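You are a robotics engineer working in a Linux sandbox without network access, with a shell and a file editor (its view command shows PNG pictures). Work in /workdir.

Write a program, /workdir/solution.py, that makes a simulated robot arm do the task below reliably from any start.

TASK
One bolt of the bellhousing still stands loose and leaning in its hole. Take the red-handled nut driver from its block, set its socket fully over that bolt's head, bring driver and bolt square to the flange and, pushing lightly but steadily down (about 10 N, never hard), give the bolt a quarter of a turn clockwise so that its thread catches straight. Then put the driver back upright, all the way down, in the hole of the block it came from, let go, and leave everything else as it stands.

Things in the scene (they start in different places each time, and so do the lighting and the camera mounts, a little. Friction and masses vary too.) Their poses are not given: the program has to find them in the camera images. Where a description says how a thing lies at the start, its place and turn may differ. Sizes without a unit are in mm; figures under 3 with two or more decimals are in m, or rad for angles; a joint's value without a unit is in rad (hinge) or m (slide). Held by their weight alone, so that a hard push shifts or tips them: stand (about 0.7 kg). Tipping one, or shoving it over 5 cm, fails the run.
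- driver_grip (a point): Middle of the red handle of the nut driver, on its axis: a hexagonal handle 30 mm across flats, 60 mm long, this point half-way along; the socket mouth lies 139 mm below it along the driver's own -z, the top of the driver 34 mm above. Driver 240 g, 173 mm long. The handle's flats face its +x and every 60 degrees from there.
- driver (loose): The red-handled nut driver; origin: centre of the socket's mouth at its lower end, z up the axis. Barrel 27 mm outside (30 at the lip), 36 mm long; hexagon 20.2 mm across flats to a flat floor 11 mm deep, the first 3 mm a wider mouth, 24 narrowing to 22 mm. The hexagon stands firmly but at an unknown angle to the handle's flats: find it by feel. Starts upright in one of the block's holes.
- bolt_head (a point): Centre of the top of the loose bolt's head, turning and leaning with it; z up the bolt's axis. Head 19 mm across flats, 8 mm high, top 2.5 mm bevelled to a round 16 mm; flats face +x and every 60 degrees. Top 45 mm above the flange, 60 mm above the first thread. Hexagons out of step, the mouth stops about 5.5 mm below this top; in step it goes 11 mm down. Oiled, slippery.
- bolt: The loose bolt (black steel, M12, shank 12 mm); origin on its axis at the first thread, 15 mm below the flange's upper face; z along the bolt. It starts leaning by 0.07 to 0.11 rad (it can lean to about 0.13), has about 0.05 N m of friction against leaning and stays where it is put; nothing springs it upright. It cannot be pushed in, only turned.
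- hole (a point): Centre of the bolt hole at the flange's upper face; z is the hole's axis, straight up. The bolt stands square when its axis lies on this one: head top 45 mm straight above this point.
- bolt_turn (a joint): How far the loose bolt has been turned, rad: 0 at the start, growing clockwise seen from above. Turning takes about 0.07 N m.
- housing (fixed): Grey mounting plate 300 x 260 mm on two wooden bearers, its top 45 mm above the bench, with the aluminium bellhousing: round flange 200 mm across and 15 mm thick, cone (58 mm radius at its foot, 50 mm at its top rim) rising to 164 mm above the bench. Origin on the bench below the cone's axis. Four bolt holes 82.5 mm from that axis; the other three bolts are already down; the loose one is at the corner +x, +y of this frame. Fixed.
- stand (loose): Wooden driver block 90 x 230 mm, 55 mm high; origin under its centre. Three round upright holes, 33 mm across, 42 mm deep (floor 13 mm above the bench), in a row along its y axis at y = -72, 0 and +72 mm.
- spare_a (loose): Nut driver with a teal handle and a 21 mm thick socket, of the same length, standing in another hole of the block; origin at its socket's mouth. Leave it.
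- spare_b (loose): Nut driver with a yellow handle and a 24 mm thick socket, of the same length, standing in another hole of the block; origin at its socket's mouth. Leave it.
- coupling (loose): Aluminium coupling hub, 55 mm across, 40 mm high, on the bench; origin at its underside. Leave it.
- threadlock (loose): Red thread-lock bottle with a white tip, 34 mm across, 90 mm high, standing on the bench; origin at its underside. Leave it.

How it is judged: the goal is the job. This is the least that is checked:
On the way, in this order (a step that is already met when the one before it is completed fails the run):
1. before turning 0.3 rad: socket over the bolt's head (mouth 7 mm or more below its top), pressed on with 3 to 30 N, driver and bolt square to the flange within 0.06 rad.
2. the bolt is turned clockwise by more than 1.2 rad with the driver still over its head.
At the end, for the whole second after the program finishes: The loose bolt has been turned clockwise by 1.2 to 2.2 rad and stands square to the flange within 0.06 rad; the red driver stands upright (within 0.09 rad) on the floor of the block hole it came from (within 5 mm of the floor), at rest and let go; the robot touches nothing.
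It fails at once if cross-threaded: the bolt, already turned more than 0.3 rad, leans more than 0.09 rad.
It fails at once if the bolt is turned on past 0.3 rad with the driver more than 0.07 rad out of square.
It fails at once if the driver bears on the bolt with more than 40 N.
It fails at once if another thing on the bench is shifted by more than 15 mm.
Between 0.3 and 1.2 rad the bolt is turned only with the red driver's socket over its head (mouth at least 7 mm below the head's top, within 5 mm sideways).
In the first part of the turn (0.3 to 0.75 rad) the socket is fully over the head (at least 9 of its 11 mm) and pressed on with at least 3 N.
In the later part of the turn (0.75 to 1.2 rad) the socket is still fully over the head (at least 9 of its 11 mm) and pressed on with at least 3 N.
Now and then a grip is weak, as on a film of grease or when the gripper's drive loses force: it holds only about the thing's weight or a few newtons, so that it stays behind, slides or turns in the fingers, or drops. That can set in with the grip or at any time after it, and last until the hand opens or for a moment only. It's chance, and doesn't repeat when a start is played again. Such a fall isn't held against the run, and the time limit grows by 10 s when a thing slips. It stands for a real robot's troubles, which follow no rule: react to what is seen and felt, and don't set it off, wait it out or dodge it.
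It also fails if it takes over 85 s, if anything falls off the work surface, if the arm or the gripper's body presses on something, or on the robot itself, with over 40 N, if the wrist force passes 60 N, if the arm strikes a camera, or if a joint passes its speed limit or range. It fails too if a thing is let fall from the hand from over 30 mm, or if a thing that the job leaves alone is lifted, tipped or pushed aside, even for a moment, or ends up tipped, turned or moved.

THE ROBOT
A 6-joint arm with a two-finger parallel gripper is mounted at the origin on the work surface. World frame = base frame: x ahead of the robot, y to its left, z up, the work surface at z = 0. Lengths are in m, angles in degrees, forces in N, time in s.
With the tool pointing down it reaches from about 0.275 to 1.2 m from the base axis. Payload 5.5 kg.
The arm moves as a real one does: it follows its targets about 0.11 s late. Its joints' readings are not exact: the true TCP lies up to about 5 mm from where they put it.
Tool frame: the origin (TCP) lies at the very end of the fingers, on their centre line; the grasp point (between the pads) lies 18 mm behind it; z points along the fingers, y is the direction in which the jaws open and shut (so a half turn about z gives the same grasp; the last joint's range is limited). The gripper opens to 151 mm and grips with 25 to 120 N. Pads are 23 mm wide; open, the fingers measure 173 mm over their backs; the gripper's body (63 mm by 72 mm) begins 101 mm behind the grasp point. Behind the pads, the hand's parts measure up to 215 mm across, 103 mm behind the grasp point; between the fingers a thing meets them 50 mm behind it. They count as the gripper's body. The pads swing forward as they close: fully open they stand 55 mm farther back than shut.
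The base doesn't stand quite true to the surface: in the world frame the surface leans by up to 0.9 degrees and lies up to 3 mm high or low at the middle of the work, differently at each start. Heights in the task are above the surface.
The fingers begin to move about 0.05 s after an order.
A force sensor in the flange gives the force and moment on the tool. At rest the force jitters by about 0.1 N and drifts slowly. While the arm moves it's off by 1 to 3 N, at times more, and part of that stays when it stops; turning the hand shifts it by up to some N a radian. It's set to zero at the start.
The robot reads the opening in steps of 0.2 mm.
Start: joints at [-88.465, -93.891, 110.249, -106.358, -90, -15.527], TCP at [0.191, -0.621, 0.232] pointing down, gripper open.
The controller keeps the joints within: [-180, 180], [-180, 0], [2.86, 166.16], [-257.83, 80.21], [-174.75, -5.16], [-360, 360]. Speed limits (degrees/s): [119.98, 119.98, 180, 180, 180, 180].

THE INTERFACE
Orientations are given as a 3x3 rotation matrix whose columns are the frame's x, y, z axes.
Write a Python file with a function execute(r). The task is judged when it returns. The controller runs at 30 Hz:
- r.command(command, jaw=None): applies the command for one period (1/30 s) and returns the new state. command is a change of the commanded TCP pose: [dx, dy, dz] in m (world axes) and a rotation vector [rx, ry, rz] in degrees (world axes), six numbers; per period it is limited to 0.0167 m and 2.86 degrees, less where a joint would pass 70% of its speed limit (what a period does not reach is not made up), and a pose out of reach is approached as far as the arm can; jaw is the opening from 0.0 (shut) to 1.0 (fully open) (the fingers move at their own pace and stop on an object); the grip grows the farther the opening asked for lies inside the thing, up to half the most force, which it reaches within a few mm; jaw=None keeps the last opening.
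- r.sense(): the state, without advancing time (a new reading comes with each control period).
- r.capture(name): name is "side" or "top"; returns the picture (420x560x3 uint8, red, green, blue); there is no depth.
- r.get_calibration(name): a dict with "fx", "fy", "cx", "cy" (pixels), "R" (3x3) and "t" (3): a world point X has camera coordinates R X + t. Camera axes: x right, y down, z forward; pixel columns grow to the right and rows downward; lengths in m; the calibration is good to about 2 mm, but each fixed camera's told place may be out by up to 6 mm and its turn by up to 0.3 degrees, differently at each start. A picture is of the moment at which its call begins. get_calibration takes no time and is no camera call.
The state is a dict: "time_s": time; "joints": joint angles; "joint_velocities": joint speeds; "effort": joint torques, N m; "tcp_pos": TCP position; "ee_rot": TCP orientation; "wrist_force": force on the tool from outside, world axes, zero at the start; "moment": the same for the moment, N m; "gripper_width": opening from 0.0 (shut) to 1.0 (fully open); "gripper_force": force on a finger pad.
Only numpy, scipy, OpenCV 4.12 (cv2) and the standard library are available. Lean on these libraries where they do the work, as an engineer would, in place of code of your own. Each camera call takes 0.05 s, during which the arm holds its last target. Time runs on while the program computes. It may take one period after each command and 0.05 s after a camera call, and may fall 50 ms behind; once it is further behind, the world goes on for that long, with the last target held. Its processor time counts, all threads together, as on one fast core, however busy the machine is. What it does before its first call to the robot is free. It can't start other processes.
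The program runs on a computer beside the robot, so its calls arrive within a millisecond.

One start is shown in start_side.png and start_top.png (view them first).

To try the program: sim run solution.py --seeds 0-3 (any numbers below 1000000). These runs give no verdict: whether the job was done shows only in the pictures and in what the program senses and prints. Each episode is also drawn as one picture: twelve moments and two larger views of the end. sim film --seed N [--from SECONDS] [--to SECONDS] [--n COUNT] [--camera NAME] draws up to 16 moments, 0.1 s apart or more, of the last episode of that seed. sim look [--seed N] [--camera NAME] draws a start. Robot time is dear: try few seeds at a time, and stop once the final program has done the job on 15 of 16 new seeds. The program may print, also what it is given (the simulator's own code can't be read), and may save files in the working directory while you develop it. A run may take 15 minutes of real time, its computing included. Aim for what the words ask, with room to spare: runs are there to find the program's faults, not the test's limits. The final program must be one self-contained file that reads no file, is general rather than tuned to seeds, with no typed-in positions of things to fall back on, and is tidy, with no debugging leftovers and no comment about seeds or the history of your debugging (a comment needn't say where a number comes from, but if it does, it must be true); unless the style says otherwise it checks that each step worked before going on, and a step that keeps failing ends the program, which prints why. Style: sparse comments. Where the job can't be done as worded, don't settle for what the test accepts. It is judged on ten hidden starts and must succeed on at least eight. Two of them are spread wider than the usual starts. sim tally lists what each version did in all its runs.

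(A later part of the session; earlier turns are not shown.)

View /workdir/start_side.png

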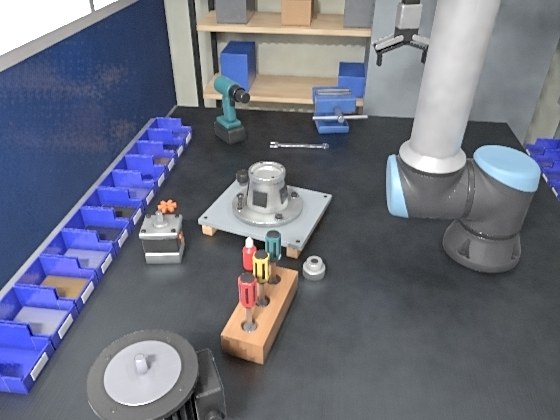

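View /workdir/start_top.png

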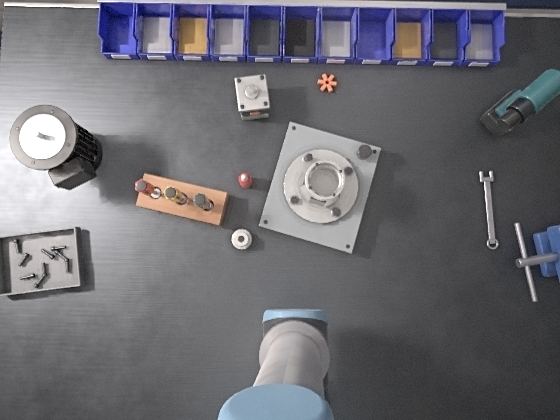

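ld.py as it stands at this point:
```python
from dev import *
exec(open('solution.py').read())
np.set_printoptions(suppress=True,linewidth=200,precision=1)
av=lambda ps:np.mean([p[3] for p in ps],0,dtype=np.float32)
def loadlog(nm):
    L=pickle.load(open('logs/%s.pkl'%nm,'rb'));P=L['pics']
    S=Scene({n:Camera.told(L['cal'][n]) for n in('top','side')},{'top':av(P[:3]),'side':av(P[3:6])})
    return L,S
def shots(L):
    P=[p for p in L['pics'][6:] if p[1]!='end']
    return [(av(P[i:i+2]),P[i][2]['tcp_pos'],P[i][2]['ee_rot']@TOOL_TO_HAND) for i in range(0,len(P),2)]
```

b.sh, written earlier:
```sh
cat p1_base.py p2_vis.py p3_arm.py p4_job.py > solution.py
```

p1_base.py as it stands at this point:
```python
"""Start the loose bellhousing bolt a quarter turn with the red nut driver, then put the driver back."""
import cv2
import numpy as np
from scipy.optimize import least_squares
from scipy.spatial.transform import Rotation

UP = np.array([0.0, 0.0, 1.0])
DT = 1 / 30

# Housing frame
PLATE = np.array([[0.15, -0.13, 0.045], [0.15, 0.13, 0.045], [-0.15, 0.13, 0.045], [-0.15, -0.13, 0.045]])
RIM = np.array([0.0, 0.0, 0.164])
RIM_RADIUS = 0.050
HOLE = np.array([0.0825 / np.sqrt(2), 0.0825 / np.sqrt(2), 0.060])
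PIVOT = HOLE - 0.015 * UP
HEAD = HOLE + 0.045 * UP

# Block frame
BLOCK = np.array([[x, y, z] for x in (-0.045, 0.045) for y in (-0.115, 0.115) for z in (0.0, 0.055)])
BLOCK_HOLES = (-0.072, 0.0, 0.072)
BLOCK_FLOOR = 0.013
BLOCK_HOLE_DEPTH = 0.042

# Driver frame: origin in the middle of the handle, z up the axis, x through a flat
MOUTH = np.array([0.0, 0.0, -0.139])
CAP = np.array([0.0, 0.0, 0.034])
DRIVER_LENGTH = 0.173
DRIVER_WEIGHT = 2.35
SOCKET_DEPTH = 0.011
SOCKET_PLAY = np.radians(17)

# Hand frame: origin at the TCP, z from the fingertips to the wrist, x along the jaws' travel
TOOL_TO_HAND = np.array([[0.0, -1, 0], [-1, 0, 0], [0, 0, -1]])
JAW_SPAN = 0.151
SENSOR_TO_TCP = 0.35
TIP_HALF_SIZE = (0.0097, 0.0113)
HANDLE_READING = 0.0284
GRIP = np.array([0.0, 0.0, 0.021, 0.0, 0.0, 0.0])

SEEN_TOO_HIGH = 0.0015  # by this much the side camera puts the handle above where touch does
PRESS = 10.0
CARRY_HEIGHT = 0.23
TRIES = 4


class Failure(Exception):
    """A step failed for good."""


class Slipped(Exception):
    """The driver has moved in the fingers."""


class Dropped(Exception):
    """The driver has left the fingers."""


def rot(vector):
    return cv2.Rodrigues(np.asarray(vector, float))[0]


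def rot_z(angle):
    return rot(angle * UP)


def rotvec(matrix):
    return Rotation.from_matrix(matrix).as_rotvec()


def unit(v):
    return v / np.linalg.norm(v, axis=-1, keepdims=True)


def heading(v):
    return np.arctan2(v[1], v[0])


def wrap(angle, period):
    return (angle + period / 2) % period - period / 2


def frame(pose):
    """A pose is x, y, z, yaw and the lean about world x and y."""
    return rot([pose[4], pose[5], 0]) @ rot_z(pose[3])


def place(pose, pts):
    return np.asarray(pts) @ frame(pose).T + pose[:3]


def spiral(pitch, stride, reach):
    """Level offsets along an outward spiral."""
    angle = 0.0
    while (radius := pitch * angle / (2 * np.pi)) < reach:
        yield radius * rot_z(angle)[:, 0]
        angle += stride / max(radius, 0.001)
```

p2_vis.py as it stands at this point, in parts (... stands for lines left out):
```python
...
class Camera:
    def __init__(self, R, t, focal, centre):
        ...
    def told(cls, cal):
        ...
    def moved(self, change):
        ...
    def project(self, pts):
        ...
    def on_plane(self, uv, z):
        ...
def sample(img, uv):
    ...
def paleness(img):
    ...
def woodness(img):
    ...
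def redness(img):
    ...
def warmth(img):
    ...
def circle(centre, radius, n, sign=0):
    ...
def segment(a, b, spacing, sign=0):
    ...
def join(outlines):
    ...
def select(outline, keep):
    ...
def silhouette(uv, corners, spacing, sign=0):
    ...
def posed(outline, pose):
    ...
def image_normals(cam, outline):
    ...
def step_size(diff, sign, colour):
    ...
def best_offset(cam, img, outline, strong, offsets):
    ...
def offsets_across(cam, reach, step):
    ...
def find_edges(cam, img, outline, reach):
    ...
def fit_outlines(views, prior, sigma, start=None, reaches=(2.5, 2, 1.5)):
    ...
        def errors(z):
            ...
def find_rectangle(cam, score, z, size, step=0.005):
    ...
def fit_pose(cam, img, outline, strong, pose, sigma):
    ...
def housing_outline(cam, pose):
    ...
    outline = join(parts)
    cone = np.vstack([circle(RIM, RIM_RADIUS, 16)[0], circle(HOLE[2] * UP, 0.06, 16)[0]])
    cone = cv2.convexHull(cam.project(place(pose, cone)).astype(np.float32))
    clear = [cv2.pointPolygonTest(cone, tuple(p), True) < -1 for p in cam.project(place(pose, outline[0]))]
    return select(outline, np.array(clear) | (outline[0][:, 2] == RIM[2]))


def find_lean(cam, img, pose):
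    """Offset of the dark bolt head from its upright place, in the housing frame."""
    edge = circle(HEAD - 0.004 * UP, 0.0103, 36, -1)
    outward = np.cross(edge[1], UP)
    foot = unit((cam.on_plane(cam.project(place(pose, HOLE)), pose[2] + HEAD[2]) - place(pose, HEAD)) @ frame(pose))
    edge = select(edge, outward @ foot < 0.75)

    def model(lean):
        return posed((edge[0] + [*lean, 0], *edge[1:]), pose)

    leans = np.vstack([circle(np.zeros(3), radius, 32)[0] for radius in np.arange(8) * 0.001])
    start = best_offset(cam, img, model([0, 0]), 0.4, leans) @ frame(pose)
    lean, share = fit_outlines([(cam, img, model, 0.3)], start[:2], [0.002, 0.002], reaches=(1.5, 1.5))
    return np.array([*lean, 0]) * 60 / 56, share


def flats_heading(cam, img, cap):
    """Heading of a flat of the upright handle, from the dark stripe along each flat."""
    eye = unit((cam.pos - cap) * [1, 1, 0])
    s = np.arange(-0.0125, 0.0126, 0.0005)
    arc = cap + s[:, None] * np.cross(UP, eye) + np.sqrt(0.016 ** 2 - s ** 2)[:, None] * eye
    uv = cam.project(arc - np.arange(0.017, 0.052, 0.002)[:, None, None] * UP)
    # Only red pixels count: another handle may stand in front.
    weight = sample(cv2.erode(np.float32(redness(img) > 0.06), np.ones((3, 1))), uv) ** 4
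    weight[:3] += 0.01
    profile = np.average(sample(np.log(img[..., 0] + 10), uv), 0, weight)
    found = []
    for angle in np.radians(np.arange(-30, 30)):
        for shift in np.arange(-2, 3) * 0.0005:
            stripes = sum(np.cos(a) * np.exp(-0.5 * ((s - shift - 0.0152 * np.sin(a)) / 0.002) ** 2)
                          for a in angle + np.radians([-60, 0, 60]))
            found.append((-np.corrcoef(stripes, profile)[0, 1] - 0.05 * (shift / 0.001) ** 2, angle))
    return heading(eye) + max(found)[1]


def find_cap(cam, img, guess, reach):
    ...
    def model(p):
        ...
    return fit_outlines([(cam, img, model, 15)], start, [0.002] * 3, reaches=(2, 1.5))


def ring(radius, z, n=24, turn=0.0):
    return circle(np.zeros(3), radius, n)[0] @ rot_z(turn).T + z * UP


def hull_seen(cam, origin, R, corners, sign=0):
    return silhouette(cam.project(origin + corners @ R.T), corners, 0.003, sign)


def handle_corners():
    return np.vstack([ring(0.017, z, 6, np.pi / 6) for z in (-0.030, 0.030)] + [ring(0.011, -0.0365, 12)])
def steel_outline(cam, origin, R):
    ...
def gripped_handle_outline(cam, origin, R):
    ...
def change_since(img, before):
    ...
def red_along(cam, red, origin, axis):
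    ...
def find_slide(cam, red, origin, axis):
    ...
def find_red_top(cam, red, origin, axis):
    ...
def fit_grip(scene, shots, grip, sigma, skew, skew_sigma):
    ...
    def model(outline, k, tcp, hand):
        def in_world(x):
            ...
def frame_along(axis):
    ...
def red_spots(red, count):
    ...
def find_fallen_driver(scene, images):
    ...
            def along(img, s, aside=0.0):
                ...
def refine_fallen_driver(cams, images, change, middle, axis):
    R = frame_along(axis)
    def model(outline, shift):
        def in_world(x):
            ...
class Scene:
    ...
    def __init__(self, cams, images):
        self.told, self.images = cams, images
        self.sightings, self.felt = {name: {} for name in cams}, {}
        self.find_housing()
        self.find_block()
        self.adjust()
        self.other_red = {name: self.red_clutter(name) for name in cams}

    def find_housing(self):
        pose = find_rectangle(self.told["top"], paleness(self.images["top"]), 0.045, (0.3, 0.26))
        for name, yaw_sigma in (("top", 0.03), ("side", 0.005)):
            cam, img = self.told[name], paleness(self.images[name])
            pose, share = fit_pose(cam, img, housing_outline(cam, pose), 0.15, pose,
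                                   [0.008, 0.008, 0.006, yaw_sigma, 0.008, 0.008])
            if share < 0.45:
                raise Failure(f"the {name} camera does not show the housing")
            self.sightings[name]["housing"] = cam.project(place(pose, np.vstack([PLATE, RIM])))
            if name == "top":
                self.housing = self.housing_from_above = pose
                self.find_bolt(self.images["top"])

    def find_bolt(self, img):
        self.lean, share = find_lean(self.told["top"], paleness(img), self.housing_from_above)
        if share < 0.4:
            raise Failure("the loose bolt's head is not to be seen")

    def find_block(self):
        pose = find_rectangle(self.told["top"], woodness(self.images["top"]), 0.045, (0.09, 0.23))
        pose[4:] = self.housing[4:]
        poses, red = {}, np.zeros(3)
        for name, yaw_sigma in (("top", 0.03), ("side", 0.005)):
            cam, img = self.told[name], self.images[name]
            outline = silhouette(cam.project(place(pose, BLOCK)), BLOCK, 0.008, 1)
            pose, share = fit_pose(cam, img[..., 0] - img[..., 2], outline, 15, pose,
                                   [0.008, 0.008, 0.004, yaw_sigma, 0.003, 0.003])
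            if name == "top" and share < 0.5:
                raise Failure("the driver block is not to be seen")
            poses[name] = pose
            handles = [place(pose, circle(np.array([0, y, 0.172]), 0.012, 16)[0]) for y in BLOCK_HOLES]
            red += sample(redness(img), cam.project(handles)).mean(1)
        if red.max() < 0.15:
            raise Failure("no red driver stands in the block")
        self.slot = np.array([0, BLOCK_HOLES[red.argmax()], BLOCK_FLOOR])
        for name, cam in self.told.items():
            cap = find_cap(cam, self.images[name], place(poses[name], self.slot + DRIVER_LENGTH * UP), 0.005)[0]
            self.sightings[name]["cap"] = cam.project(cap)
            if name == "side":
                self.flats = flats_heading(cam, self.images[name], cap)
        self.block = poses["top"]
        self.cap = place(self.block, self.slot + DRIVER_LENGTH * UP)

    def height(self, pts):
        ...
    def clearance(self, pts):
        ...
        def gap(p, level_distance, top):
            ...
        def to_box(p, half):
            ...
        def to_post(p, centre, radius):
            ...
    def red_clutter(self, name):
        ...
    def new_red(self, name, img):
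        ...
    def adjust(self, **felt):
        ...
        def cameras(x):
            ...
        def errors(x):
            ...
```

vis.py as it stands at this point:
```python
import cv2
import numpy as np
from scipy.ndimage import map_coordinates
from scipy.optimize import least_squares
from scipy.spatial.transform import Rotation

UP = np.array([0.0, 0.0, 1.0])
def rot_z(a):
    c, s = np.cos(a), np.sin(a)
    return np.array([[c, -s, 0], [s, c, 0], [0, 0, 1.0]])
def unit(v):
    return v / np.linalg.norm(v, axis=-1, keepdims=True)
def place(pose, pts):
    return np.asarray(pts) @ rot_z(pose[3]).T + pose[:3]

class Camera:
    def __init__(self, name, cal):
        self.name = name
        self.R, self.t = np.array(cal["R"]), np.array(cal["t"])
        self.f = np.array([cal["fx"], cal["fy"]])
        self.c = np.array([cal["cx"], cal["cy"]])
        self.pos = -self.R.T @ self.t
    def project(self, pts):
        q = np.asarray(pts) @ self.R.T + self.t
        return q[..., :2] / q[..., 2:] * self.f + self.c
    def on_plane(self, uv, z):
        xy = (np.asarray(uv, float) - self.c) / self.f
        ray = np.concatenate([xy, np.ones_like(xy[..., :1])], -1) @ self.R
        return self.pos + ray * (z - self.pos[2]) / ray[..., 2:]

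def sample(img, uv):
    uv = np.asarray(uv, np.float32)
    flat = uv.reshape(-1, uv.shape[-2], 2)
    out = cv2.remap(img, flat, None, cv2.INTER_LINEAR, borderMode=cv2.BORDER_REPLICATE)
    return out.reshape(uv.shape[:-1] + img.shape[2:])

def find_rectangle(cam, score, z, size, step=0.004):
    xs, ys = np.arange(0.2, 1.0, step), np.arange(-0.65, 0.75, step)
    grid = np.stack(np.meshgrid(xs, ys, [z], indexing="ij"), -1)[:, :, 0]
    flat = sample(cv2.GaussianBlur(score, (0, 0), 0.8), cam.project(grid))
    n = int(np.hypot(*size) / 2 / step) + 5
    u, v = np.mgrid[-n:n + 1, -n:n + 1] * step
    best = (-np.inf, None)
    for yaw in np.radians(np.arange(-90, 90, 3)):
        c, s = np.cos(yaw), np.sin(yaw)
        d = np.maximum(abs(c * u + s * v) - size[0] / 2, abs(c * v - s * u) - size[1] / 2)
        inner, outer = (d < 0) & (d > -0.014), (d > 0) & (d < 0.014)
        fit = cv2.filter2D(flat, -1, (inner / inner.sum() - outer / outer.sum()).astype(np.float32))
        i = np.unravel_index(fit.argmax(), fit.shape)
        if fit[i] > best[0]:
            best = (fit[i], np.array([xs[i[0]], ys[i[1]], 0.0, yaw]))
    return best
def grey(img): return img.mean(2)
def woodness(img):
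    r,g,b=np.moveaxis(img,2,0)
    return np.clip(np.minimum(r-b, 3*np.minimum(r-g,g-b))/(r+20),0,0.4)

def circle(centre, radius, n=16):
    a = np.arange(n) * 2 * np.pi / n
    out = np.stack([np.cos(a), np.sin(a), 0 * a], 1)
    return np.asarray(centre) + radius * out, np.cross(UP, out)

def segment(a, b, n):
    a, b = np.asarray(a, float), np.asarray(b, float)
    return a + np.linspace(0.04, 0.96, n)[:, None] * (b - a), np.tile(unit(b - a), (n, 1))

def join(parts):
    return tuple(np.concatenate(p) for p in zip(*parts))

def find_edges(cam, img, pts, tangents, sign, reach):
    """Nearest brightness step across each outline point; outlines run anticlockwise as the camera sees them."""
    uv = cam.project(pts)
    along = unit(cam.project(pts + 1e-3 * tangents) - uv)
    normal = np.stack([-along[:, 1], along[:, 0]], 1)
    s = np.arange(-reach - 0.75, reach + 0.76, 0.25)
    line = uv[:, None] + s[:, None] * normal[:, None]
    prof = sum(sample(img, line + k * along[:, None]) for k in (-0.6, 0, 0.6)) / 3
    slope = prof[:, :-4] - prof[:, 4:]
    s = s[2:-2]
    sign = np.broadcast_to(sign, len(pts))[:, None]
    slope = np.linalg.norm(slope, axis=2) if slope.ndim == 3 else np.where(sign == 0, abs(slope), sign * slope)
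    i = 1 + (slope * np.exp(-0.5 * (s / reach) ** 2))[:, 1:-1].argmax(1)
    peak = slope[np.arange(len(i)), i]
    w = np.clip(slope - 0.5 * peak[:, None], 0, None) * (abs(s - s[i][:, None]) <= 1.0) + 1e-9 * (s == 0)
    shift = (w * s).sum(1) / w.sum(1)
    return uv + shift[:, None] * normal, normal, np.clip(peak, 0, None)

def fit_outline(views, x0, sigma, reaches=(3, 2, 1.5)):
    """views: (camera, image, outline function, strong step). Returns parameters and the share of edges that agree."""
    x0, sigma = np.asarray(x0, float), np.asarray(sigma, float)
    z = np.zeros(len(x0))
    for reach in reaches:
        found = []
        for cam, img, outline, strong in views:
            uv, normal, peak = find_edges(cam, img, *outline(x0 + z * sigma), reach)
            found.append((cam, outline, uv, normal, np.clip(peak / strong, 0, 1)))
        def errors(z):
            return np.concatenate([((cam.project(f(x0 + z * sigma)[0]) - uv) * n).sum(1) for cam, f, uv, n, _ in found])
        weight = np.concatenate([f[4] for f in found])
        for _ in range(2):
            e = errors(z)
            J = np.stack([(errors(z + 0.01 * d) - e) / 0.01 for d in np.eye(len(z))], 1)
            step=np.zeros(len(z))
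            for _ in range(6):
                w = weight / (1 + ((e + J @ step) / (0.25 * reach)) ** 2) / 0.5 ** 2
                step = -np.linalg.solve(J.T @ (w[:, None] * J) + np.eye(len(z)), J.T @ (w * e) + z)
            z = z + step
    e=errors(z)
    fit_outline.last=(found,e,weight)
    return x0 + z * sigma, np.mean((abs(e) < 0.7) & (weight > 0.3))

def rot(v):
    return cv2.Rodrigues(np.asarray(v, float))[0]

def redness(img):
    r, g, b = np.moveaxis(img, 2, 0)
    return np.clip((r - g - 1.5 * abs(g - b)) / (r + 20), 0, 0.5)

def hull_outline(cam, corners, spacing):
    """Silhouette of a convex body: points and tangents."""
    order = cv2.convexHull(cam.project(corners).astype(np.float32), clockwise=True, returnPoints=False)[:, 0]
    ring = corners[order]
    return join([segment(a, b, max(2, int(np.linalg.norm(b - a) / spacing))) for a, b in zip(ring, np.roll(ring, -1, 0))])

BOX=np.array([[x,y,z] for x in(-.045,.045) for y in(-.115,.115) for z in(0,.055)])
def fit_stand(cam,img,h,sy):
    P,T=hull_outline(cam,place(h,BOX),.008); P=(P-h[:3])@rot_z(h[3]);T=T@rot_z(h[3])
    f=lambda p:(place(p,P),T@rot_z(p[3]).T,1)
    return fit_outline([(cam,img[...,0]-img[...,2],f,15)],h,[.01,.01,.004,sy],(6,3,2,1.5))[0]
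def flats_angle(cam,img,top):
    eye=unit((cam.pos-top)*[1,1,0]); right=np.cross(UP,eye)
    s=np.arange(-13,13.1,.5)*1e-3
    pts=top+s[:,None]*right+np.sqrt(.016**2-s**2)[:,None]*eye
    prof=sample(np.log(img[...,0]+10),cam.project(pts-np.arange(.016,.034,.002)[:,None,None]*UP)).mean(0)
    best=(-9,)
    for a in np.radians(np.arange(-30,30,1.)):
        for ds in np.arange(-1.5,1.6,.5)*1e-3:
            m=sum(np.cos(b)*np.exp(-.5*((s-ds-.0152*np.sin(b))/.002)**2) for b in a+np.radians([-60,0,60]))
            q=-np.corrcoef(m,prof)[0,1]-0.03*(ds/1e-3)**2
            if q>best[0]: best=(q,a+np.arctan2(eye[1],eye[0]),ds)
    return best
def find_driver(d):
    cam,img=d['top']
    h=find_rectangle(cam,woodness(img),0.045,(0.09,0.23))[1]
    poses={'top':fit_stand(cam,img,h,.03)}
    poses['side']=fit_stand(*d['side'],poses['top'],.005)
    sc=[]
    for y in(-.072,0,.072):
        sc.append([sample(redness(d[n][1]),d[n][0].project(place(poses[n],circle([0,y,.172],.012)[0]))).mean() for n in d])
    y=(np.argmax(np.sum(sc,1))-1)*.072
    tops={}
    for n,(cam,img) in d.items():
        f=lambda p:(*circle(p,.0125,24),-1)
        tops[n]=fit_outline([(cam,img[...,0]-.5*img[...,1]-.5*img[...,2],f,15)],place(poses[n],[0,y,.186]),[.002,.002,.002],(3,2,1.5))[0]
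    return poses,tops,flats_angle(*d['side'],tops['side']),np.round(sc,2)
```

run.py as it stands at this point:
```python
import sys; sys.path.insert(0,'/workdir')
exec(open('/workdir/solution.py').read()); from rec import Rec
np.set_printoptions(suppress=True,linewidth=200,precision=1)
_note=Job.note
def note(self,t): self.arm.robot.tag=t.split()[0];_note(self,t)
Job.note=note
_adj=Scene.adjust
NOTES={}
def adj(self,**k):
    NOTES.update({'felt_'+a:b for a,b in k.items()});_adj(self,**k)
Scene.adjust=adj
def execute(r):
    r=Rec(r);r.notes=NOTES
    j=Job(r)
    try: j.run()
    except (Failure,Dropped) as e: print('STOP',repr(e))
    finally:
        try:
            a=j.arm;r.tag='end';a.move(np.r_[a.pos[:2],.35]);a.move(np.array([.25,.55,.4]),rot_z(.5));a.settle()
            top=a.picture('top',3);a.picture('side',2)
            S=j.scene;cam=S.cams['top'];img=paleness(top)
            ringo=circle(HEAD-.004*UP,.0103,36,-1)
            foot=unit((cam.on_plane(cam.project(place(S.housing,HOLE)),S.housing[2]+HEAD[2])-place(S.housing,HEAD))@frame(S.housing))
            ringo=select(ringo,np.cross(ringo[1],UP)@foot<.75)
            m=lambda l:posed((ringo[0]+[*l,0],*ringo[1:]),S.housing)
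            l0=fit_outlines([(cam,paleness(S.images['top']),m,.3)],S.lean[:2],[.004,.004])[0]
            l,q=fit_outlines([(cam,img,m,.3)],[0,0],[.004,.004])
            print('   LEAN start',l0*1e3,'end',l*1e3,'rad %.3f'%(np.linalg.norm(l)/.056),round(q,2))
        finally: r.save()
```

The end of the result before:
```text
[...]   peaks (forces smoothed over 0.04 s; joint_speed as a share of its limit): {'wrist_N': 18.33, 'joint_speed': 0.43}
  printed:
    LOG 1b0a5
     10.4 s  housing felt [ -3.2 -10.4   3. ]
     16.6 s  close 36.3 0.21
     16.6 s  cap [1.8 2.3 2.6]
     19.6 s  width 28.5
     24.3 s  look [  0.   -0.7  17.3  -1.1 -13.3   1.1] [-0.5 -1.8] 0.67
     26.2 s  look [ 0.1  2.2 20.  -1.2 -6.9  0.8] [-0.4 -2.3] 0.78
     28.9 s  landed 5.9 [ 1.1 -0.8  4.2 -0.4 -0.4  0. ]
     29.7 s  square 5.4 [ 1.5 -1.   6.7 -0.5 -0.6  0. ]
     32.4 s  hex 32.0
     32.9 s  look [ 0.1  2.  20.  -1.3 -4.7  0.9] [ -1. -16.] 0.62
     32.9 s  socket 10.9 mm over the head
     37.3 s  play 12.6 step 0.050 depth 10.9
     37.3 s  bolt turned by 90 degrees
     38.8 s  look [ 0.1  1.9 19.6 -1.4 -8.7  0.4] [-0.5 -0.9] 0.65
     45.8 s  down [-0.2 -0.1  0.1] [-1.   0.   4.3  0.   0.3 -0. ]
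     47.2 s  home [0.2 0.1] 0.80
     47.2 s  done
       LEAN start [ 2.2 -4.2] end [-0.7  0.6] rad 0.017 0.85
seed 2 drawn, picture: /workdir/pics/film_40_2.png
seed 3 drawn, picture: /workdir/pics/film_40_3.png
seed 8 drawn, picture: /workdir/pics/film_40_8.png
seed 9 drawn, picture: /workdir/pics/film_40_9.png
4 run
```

```bash
cd /workdir; sed -i 's/SEEN_TOO_HIGH = 0.0015/SEEN_TOO_HIGH = 0.001/' p1_base.py; sh b.sh; sim run run.py --seeds 10-17 | grep -v -e redtop -e close -e 'drawn'
```

```text
seed 10: ran (48.93 s, 0.59 s of it while the program computed)
  peaks (forces smoothed over 0.04 s; joint_speed as a share of its limit): {'wrist_N': 19.92, 'joint_speed': 0.43}
  printed:
    LOG 5ac78
     10.0 s  housing felt [ 0.8 -7.   3.5]
     16.0 s  cap [1.1 2.  4.4]
     19.0 s  width 28.5
     23.8 s  look [ 0.   0.5 20.4 -0.2  3.5  0.3] [-1.1 -0.7] 0.75
     25.7 s  look [ 0.1  1.9 21.2 -0.3  3.3  0.1] [-1.  -0.7] 0.82
     29.2 s  landed 10.5 [-0.7 -0.6  5.1 -0.1  0.5  0. ]
     29.9 s  square 10.6 [-1.2 -1.1  5.4 -0.4  0.7  0. ]
     30.1 s  hex 0.0
     30.7 s  look [ 0.1  1.8 21.7  0.   3.7 -0.7] [-0.9  0.5] 0.88
     30.7 s  socket 10.8 mm over the head
     35.0 s  play 9.2 step 0.030 depth 10.8
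     35.0 s  bolt turned by 91 degrees
     36.5 s  look [ 0.   1.7 22.2 -0.2  4.6 -0.3] [0.6 7.6] 0.90
     43.7 s  down [-0.1 -0.  -0. ] [-1.2 -0.5  7.5 -0.1  0.8  0. ]
     45.1 s  home [0.3 0. ] 0.84
     45.1 s  done
       LEAN start [-1.1 -4.4] end [ 0.7 -0.6] rad 0.017 0.86
seed 11: ran (49.9 s, 0.57 s of it while the program computed)
  peaks (forces smoothed over 0.04 s; joint_speed as a share of its limit): {'wrist_N': 20.67, 'joint_speed': 0.48}
  printed:
    LOG cd1fd
     10.2 s  housing felt [-1.3 -5.7 -0.8]
     16.5 s  cap [5.5 3.4 4.4]
     19.4 s  width 28.5
     24.7 s  look [ 0.  -0.4 22.   0.1 -4.9 -0.6] [-0.3  1.1] 0.61
     26.6 s  look [ 0.   1.8 20.9 -0.  -0.2 -0.7] [-0.1  1.2] 0.75
     30.0 s  landed 10.4 [ 0.4  1.3  5.7  0.4 -0.4  0. ]
     30.9 s  square 10.5 [-0.8  0.2  5.2 -0.2  0.3  0. ]
     31.1 s  hex 0.0
     31.6 s  look [ 0.   1.9 21.7  0.8  0.6 -1.2] [ 0.1 -0.6] 0.73
     31.6 s  socket 10.8 mm over the head
     35.6 s  play 0.6 step 0.059 depth 10.8
     35.6 s  bolt turned by 90 degrees
     37.1 s  look [ 0.   1.6 22.6 -0.9  0.2 -0.1] [ 0.5 -0.4] 0.79
     44.7 s  down [-0.2 -0.1  0.1] [-0.5 -0.2  4.3 -0.   0.2 -0. ]
     46.1 s  home [-0.   0.1] 0.81
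     46.1 s  done
       LEAN start [-0.7 -4.7] end [-1.8 -0.2] rad 0.032 0.74
seed 12: ran (51.67 s, 0.33 s of it while the program computed)
  peaks (forces smoothed over 0.04 s; joint_speed as a share of its limit): {'wrist_N': 20.76, 'joint_speed': 0.55}
  printed:
    LOG ab635
     10.1 s  housing felt [ -0.1 -10.3   1.6]
     15.7 s  cap [4.2 1.7 3.1]
     19.2 s  width 29.4
     20.3 s  width 28.5
     24.7 s  look [-0.   0.1 20.2 -0.7 -1.3  1.2] [ 0.1 -2.2] 0.71
     26.6 s  look [ 0.   0.6 21.1 -0.6  3.8  0.7] [ 0.1 -2.7] 0.80
     28.8 s  landed 2.7 [ 0.5  0.9  4.4  0.4 -0.1 -0. ]
     31.4 s  square 5.4 [-0.5 -0.5  6.2 -0.2  0.3 -0. ]
     33.1 s  hex 17.1
     33.7 s  look [ 0.   0.6 21.8 -0.4  4.   0.3] [ 0.2 -1.7] 0.77
     33.7 s  socket 10.8 mm over the head
     38.0 s  play 8.6 step 0.035 depth 10.8
     38.0 s  bolt turned by 90 degrees
     39.5 s  look [ 0.   0.4 22.4 -0.7  4.2  1.2] [ 0.6 -3.1] 0.87
     46.2 s  down [-0.2 -0.1  0.1] [-0.8 -0.2  4.7  0.   0.2 -0. ]
     47.6 s  home [ 0.  -0.1] 0.89
     47.6 s  done
       LEAN start [ 0.8 -7. ] end [-2.6 -3.2] rad 0.073 0.67
seed 13: ran (49.61 s, 0.34 s of it while the program computed)
  peaks (forces smoothed over 0.04 s; joint_speed as a share of its limit): {'wrist_N': 18.7, 'joint_speed': 0.45}
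  printed:
    LOG 0636e
     10.3 s  housing felt [-0.5 -7.3 -1. ]
     15.9 s  cap [0.3 0.1 4.6]
     19.3 s  width 28.5
     24.0 s  look [  0.   -0.7  17.5  -1.5 -10.1   2.7] [-0.7 -4.9] 0.73
     25.9 s  look [ 0.1  3.7 21.5 -1.6 -5.4  2.4] [-0.5 -4.8] 0.78
     28.2 s  landed 5.4 [ 1.  -0.3  4.2 -0.3 -0.3 -0. ]
     29.0 s  square 5.1 [ 1.7 -1.3  6.  -0.5 -0.6  0. ]
     31.1 s  hex 23.1
     31.7 s  look [ 0.1  3.8 21.1 -1.4 -5.2  1.5] [ 0.  -3.9] 0.77
     31.7 s  socket 10.6 mm over the head
     36.0 s  play 9.7 step 0.033 depth 10.5
     36.0 s  bolt turned by 90 degrees
     37.5 s  look [ 0.1  3.4 22.2 -1.5 -4.3  2.2] [ 0.3 -0.2] 0.73
     44.5 s  down [-0.  -0.1 -0. ] [-1.3 -0.7  7.4 -0.2  0.8  0. ]
     45.9 s  home [0.3 0.1] 0.63
     45.9 s  done
       LEAN start [ 1.9 -4.4] end [-0.6 -0.5] rad 0.014 1.0
seed 14: ran (52.51 s, 0.47 s of it while the program computed)
  peaks (forces smoothed over 0.04 s; joint_speed as a share of its limit): {'wrist_N': 19.03, 'joint_speed': 0.45}
  printed:
    LOG 2b471
     10.3 s  housing felt [ -1.7 -10.4   0.1]
     16.5 s  cap [4.3 1.3 3.3]
     19.5 s  width 28.5
     24.4 s  look [ 0.   0.2 19.9  0.1 -4.9 -1.1] [-0.4  1.9] 0.68
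     26.3 s  look [ 0.1  2.6 21.3  0.1 -7.7 -1.5] [-0.2  2.4] 0.75
     29.2 s  landed 6.2 [ 1.2 -1.   4.2 -0.5 -0.6  0. ]
     30.0 s  square 5.6 [ 0.3 -1.4  6.9 -0.7 -0.3  0. ]
     33.4 s  hex 52.9
     33.9 s  look [ 0.1  2.7 23.4  0.2 -6.4 -0.9] [-0.6 -6.5] 0.60
     33.9 s  socket 10.8 mm over the head
     38.2 s  play 9.7 step 0.044 depth 10.9
     38.2 s  bolt turned by 90 degrees
     39.7 s  look [ 0.1  2.6 22.9 -0.  -7.8 -0.4] [-0.6 -2.6] 0.72
     47.0 s  down [-0.2  0.   0.1] [-0.3 -0.2  3.7  0.1  0.1 -0. ]
     48.4 s  home [0.  0.4] 0.63
     48.4 s  done
       LEAN start [-0.2 -4.4] end [0.1 1.2] rad 0.021 0.89
seed 15: ran (48.45 s, 0.38 s of it while the program computed)
  peaks (forces smoothed over 0.04 s; joint_speed as a share of its limit): {'wrist_N': 15.54, 'joint_speed': 0.54}
  printed:
    LOG f0caa
     10.4 s  housing felt [ 3.5 -8.9 -0.2]
     15.9 s  cap [0.4 0.1 2.6]
     18.9 s  width 28.5
     23.7 s  look [ 0.   1.8 19.5  0.   9.  -0.7] [ 1. -1.] 1.00
     25.6 s  look [ 0.1  2.9 21.4 -0.4  9.8 -2.4] [-0.1  0.7] 0.80
     28.8 s  landed 10.2 [-1.  -0.2  5.7 -0.1  0.3  0. ]
     29.7 s  square 10.3 [-1.2 -0.5  5.  -0.2  0.5 -0. ]
     30.0 s  hex 0.0
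     30.6 s  look [ 0.1  2.9 22.8 -1.   9.7 -2.6] [-0.1  1.7] 0.79
     30.6 s  socket 10.5 mm over the head
     34.9 s  play 11.5 step 0.046 depth 10.6
     34.9 s  bolt turned by 90 degrees
     36.4 s  look [ 0.1  2.7 21.1 -0.4 10.5 -1.8] [0.8 2.6] 0.91
     43.2 s  down [-0.2 -0.1  0.1] [-0.1 -0.4  4.  -0.1  0.3  0. ]
     44.6 s  home [ 0.6 -0.2] 0.79
     44.6 s  done
       LEAN start [-0.7 -5.6] end [-0.2 -0.9] rad 0.017 1.0
seed 16: ran (52.19 s, 0.42 s of it while the program computed)
  peaks (forces smoothed over 0.04 s; joint_speed as a share of its limit): {'wrist_N': 19.46, 'joint_speed': 0.43}
  printed:
    LOG a6254
     10.5 s  housing felt [ 0.2 -3.1  0.5]
     16.3 s  cap [0.4 0.1 3. ]
     20.1 s  width 28.5
     24.8 s  look [-0.  -0.4 18.1  0.3 -9.9 -1.1] [0.3 2.1] 0.71
     26.7 s  look [ 0.1  2.7 21.5  0.2  4.  -1.8] [0.4 1.4] 0.78
     29.2 s  landed 6.1 [-0.6 -0.9  4.6 -0.6  0.4 -0. ]
     29.9 s  square 5.4 [-1.5 -1.3  6.8 -0.7  0.7 -0. ]
     33.3 s  hex 51.4
     33.8 s  look [ 0.   2.4 22.   0.3  2.8 -1. ] [ 0.7 -0.7] 0.56
     33.8 s  socket 10.9 mm over the head
     38.2 s  play 10.9 step 0.046 depth 10.9
     38.2 s  bolt turned by 91 degrees
     39.7 s  look [ 0.1  2.4 22.  -0.1  2.9 -1.5] [ 1.6 -4.9] 0.85
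     46.8 s  down [-0.3 -0.   0.1] [-0.5 -0.3  4.2 -0.1  0.3 -0. ]
     48.2 s  home [ 1.1 -0.4] 0.63
     48.2 s  done
       LEAN start [-0.4 -4. ] end [-2.2 -1. ] rad 0.043 0.86
seed 17: ran (49.87 s, 0.3 s of it while the program computed)
  peaks (forces smoothed over 0.04 s; joint_speed as a share of its limit): {'wrist_N': 15.48, 'joint_speed': 0.43}
  printed:
    LOG fec68
      9.9 s  housing felt [ 3.4 -9.  -0.3]
     15.9 s  cap [0.3 0.1 5.8]
     19.6 s  width 28.5
     24.7 s  look [-0.   0.4 19.8  0.7 -2.5 -2. ] [0.4 3.7] 0.64
     26.6 s  look [ 0.   2.6 20.9  0.5 -1.3 -2.7] [0.4 3.2] 0.76
     29.8 s  landed 10.4 [ 0.  -0.7  5.9 -0.2  0.1  0. ]
     30.6 s  square 10.4 [-0.6 -0.7  5.4 -0.4  0.4  0. ]
     30.8 s  hex 0.0
     31.4 s  look [ 0.   2.4 21.6  0.6 -0.1 -3.3] [-0.3 -2.6] 0.85
     31.4 s  socket 10.6 mm over the head
     35.8 s  play 11.5 step 0.040 depth 10.7
     35.8 s  bolt turned by 90 degrees
     37.3 s  look [ 0.   2.5 22.3  0.4 -0.2 -2.6] [0.6 6.4] 0.91
     44.8 s  down [-0.2  0.1 -0. ] [-0.9 -0.6  7.4 -0.1  0.7  0. ]
     46.2 s  home [ 0.5 -0. ] 1.00
     46.2 s  done
       LEAN start [-1.  -4.8] end [-0.2 -0.5] rad 0.010 0.96
8 run
```

```bash
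cd /workdir; cat > t18.py <<'E'
from ld import *
import sys
ims=[]
for nm in sys.argv[1:]:
    L,S=loadlog(nm);N=L['notes'];P=L['pics'];top=av(P[-5:-2]);side=av(P[-2:])
    c=S.told['top'];h=S.housing_from_above
    l,q=find_lean(c,paleness(top),h);print(nm,S.lean*1e3,l*1e3,q)
    S.adjust(rim=N['felt_rim'],cap=N['felt_cap']);cs=S.cams['side']
    up=circle(HEAD-.004*UP,.0103,20)[0];ho=circle(HOLE,.006,10)[0]
    ims+=[view(S.images['top'],c.project(place(h,HEAD)),12,12,[c.project(place(h,np.vstack([up+S.lean,ho])))]),view(top,c.project(place(h,HEAD)),12,12,[c.project(place(h,np.vstack([up,ho]))),c.project(place(h,up+l))]),
      view(side,cs.project(place(S.housing,HEAD-.02*UP)),12,12,[cs.project(place(S.housing,np.vstack([up,ho])))])]
sheet(ims,6,'t')
E
python3 t18.py ab635 a6254 cd1fd 2b471 5ac78 0636e f0caa fec68
```

View /workdir/pics/t.png

```text
ab635 [ 0.9 -7.5  0. ] [-2.8 -3.3  0. ] 0.6666666666666666
a6254 [-0.4 -4.4  0. ] [-2.3 -1.2  0. ] 0.8571428571428571
cd1fd [-0.6 -5.5  0. ] [-1.8 -0.7  0. ] 0.7142857142857143
2b471 [-0.4 -4.9  0. ] [-0.1  1.1  0. ] 0.8928571428571429
5ac78 [-1.  -4.9  0. ] [ 1.  -0.8  0. ] 0.8928571428571429
0636e [ 2.2 -5.   0. ] [-0.6 -0.8  0. ] 1.0
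f0caa [-1. -6.  0.] [-0.5 -1.   0. ] 1.0
fec68 [-0.8 -5.4  0. ] [ 0.  -0.8  0. ] 0.9642857142857143
```

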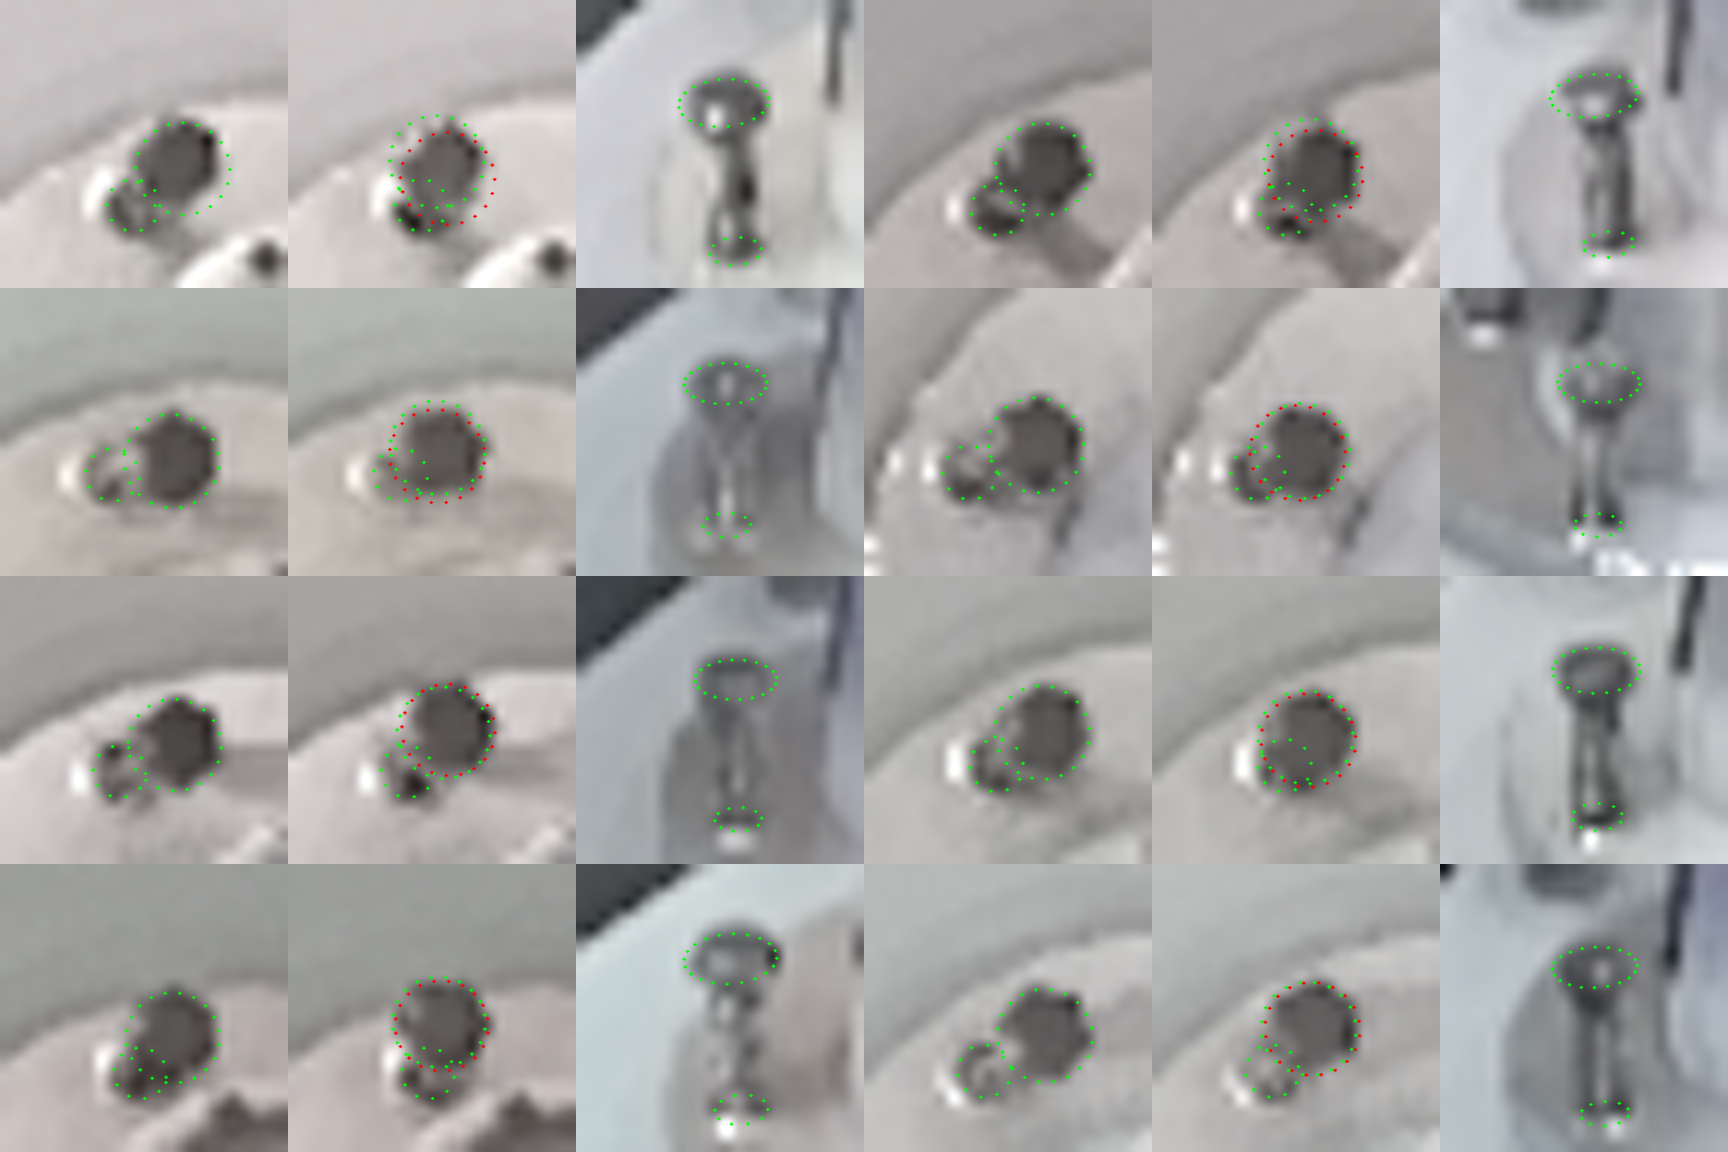

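```bash
cd /workdir; python3 - <<'E'
s=open('p2_vis.py').read()
a=s.index('def find_lean');b=s.index('def flats_heading')
s=s[:a]+'''def find_lean(cams, images, poses):
    """Offset of the dark bolt head from its upright place, in the housing frame. Glare may shrink the head."""
    middle = HEAD - 0.004 * UP
    edge = circle(np.zeros(3), 1.0, 36, -1)
    views = []
    for name, cam in cams.items():
        eye = unit((cam.pos - place(poses[name], middle)) @ frame(poses[name]) * [1, 1, 0])
        if name == "top":
            out, tangents, sign = select(edge, edge[0] @ eye < 0.8)
            level = 0 * out
        else:
            sides = np.repeat([1, -1], 6)[:, None]
            out, tangents, sign = sides * np.cross(UP, eye), sides * UP, np.full(12, -1)
            level = np.tile(np.linspace(-0.002, 0.002, 6), 2)[:, None] * UP

        def model(x, pose=poses[name], out=out, level=level, tangents=tangents, sign=sign, k=2 + len(views)):
            return posed((middle + [x[0], x[1], 0] + x[k] * out + level, tangents, sign), pose)

        views.append((cam, paleness(images[name]), model, 0.3))
    radii = [0.0095, 0.0095]
    leans = np.vstack([ring(radius, 0, 32) for radius in np.arange(8) * 0.001])
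    start = best_offset(*views[0][:2], views[0][2]([0, 0, *radii]), 0.4, leans) @ frame(poses["top"])
    x, share = fit_outlines(views, [*start[:2], *radii], [0.003, 0.003, 0.0015, 0.0015], reaches=(2, 1.5, 1.5))
    return np.r_[x[:2], 0] * (HEAD - PIVOT)[2] / (middle - PIVOT)[2], share


'''+s[b:]
a=s.index('''            if name == "top":
                self.housing = self.housing_from_above''');b=s.index('    def find_block')
s=s[:a]+'''            self.housing_as_seen[name] = pose
        self.housing = self.housing_as_seen["top"]
        self.find_bolt(self.images)

    def find_bolt(self, images):
        self.lean, share = find_lean(self.told, images, self.housing_as_seen)
        if share < 0.35:
            raise Failure("the loose bolt's head is not to be seen")

'''+s[b:]
s=s.replace("        self.sightings, self.felt = {name: {} for name in cams}, {}\n","        self.sightings, self.housing_as_seen, self.felt = {name: {} for name in cams}, {}, {}\n")
a=s.index('def ring(');b=s.index('def hull_seen');rg=s[a:b];s=s[:a]+s[b:]
s=s.replace('def segment(',rg+'def segment(')
open('p2_vis.py','w').write(s)
s=open('run.py').read()
a=s.index("            top=a.picture");b=s.index("        finally: r.save()")
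s=s[:a]+'''            im={'top':a.picture('top',3),'side':a.picture('side',2)};S=j.scene
            l,q=find_lean(S.told,im,S.housing_as_seen)
            print('   LEAN start',S.lean[:2]*1e3,'end',l[:2]*1e3,'rad %.3f'%(np.linalg.norm(l)/.06),round(q,2))
'''+s[b:]
open('run.py','w').write(s)
E
sh b.sh; cat > t18.py <<'E'
from ld import *
import sys
ims=[];A=[]
for nm in sys.argv[1:]:
    L,S=loadlog(nm);N=L['notes'];P=L['pics']
    if P[-1][1]!='end':continue
    top=av(P[-5:-2]);side=av(P[-2:])
    l,q=find_lean(S.told,{'top':top,'side':side},S.housing_as_seen);q0=find_lean(S.told,S.images,S.housing_as_seen)[1]
    print(nm,S.lean[:2]*1e3,round(np.linalg.norm(S.lean)*1e3,1),round(q0,2),l[:2]*1e3,round(np.linalg.norm(l)/.06,3),round(q,2));A.append(l)
    for I,ll in((S.images,S.lean),({'top':top,'side':side},l)):
      for n in I:
        c=S.told[n];h=S.housing_as_seen[n]
        ims.append(view(I[n],c.project(place(h,HEAD)),10,12,[c.project(place(h,circle(HEAD-.004*UP+ll*56/60,.0098,20)[0]))]))
print(np.mean(A,0)*1e3,np.std(A,0)*1e3)
sheet(ims,8,'t')
E
python3 t18.py 56438 b5426 01b00 1b0a5 ab635 a6254 cd1fd 2b471 5ac78 0636e f0caa fec68
```

View /workdir/pics/t.png

```text
56438 [ 3.  -6.4] 7.1 0.93 [ 0.1 -0.9] 0.015 0.98
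b5426 [-1.5 -5.8] 6.0 0.98 [-0.4 -0.5] 0.01 1.0
01b00 [-0.5 -4.7] 4.7 1.0 [-0.3 -0.8] 0.015 0.95
1b0a5 [ 2.7 -5. ] 5.7 1.0 [ 0.1 -1.3] 0.021 0.88
ab635 [ 2.9 -6.2] 6.9 1.0 [-0.7 -1.8] 0.032 0.95
a6254 [ 0.2 -4.5] 4.5 1.0 [-1.5 -1.3] 0.033 0.95
cd1fd [ 0.8 -6.6] 6.6 0.93 [-0.5 -1.5] 0.026 1.0
2b471 [-0.1 -5.5] 5.5 0.95 [-0.5  0.3] 0.009 0.98
5ac78 [ 0.2 -6. ] 6.0 0.95 [ 1.6 -1.6] 0.038 1.0
0636e [ 3.6 -6.7] 7.6 0.9 [ 0.3 -1. ] 0.017 0.98
f0caa [-0.3 -6.2] 6.2 0.92 [-0.6 -1.3] 0.023 1.0
fec68 [-0.4 -5.8] 5.8 0.98 [ 0.8 -1.4] 0.027 1.0
[-0.1 -1.1  0. ] [0.8 0.5 0. ]
```

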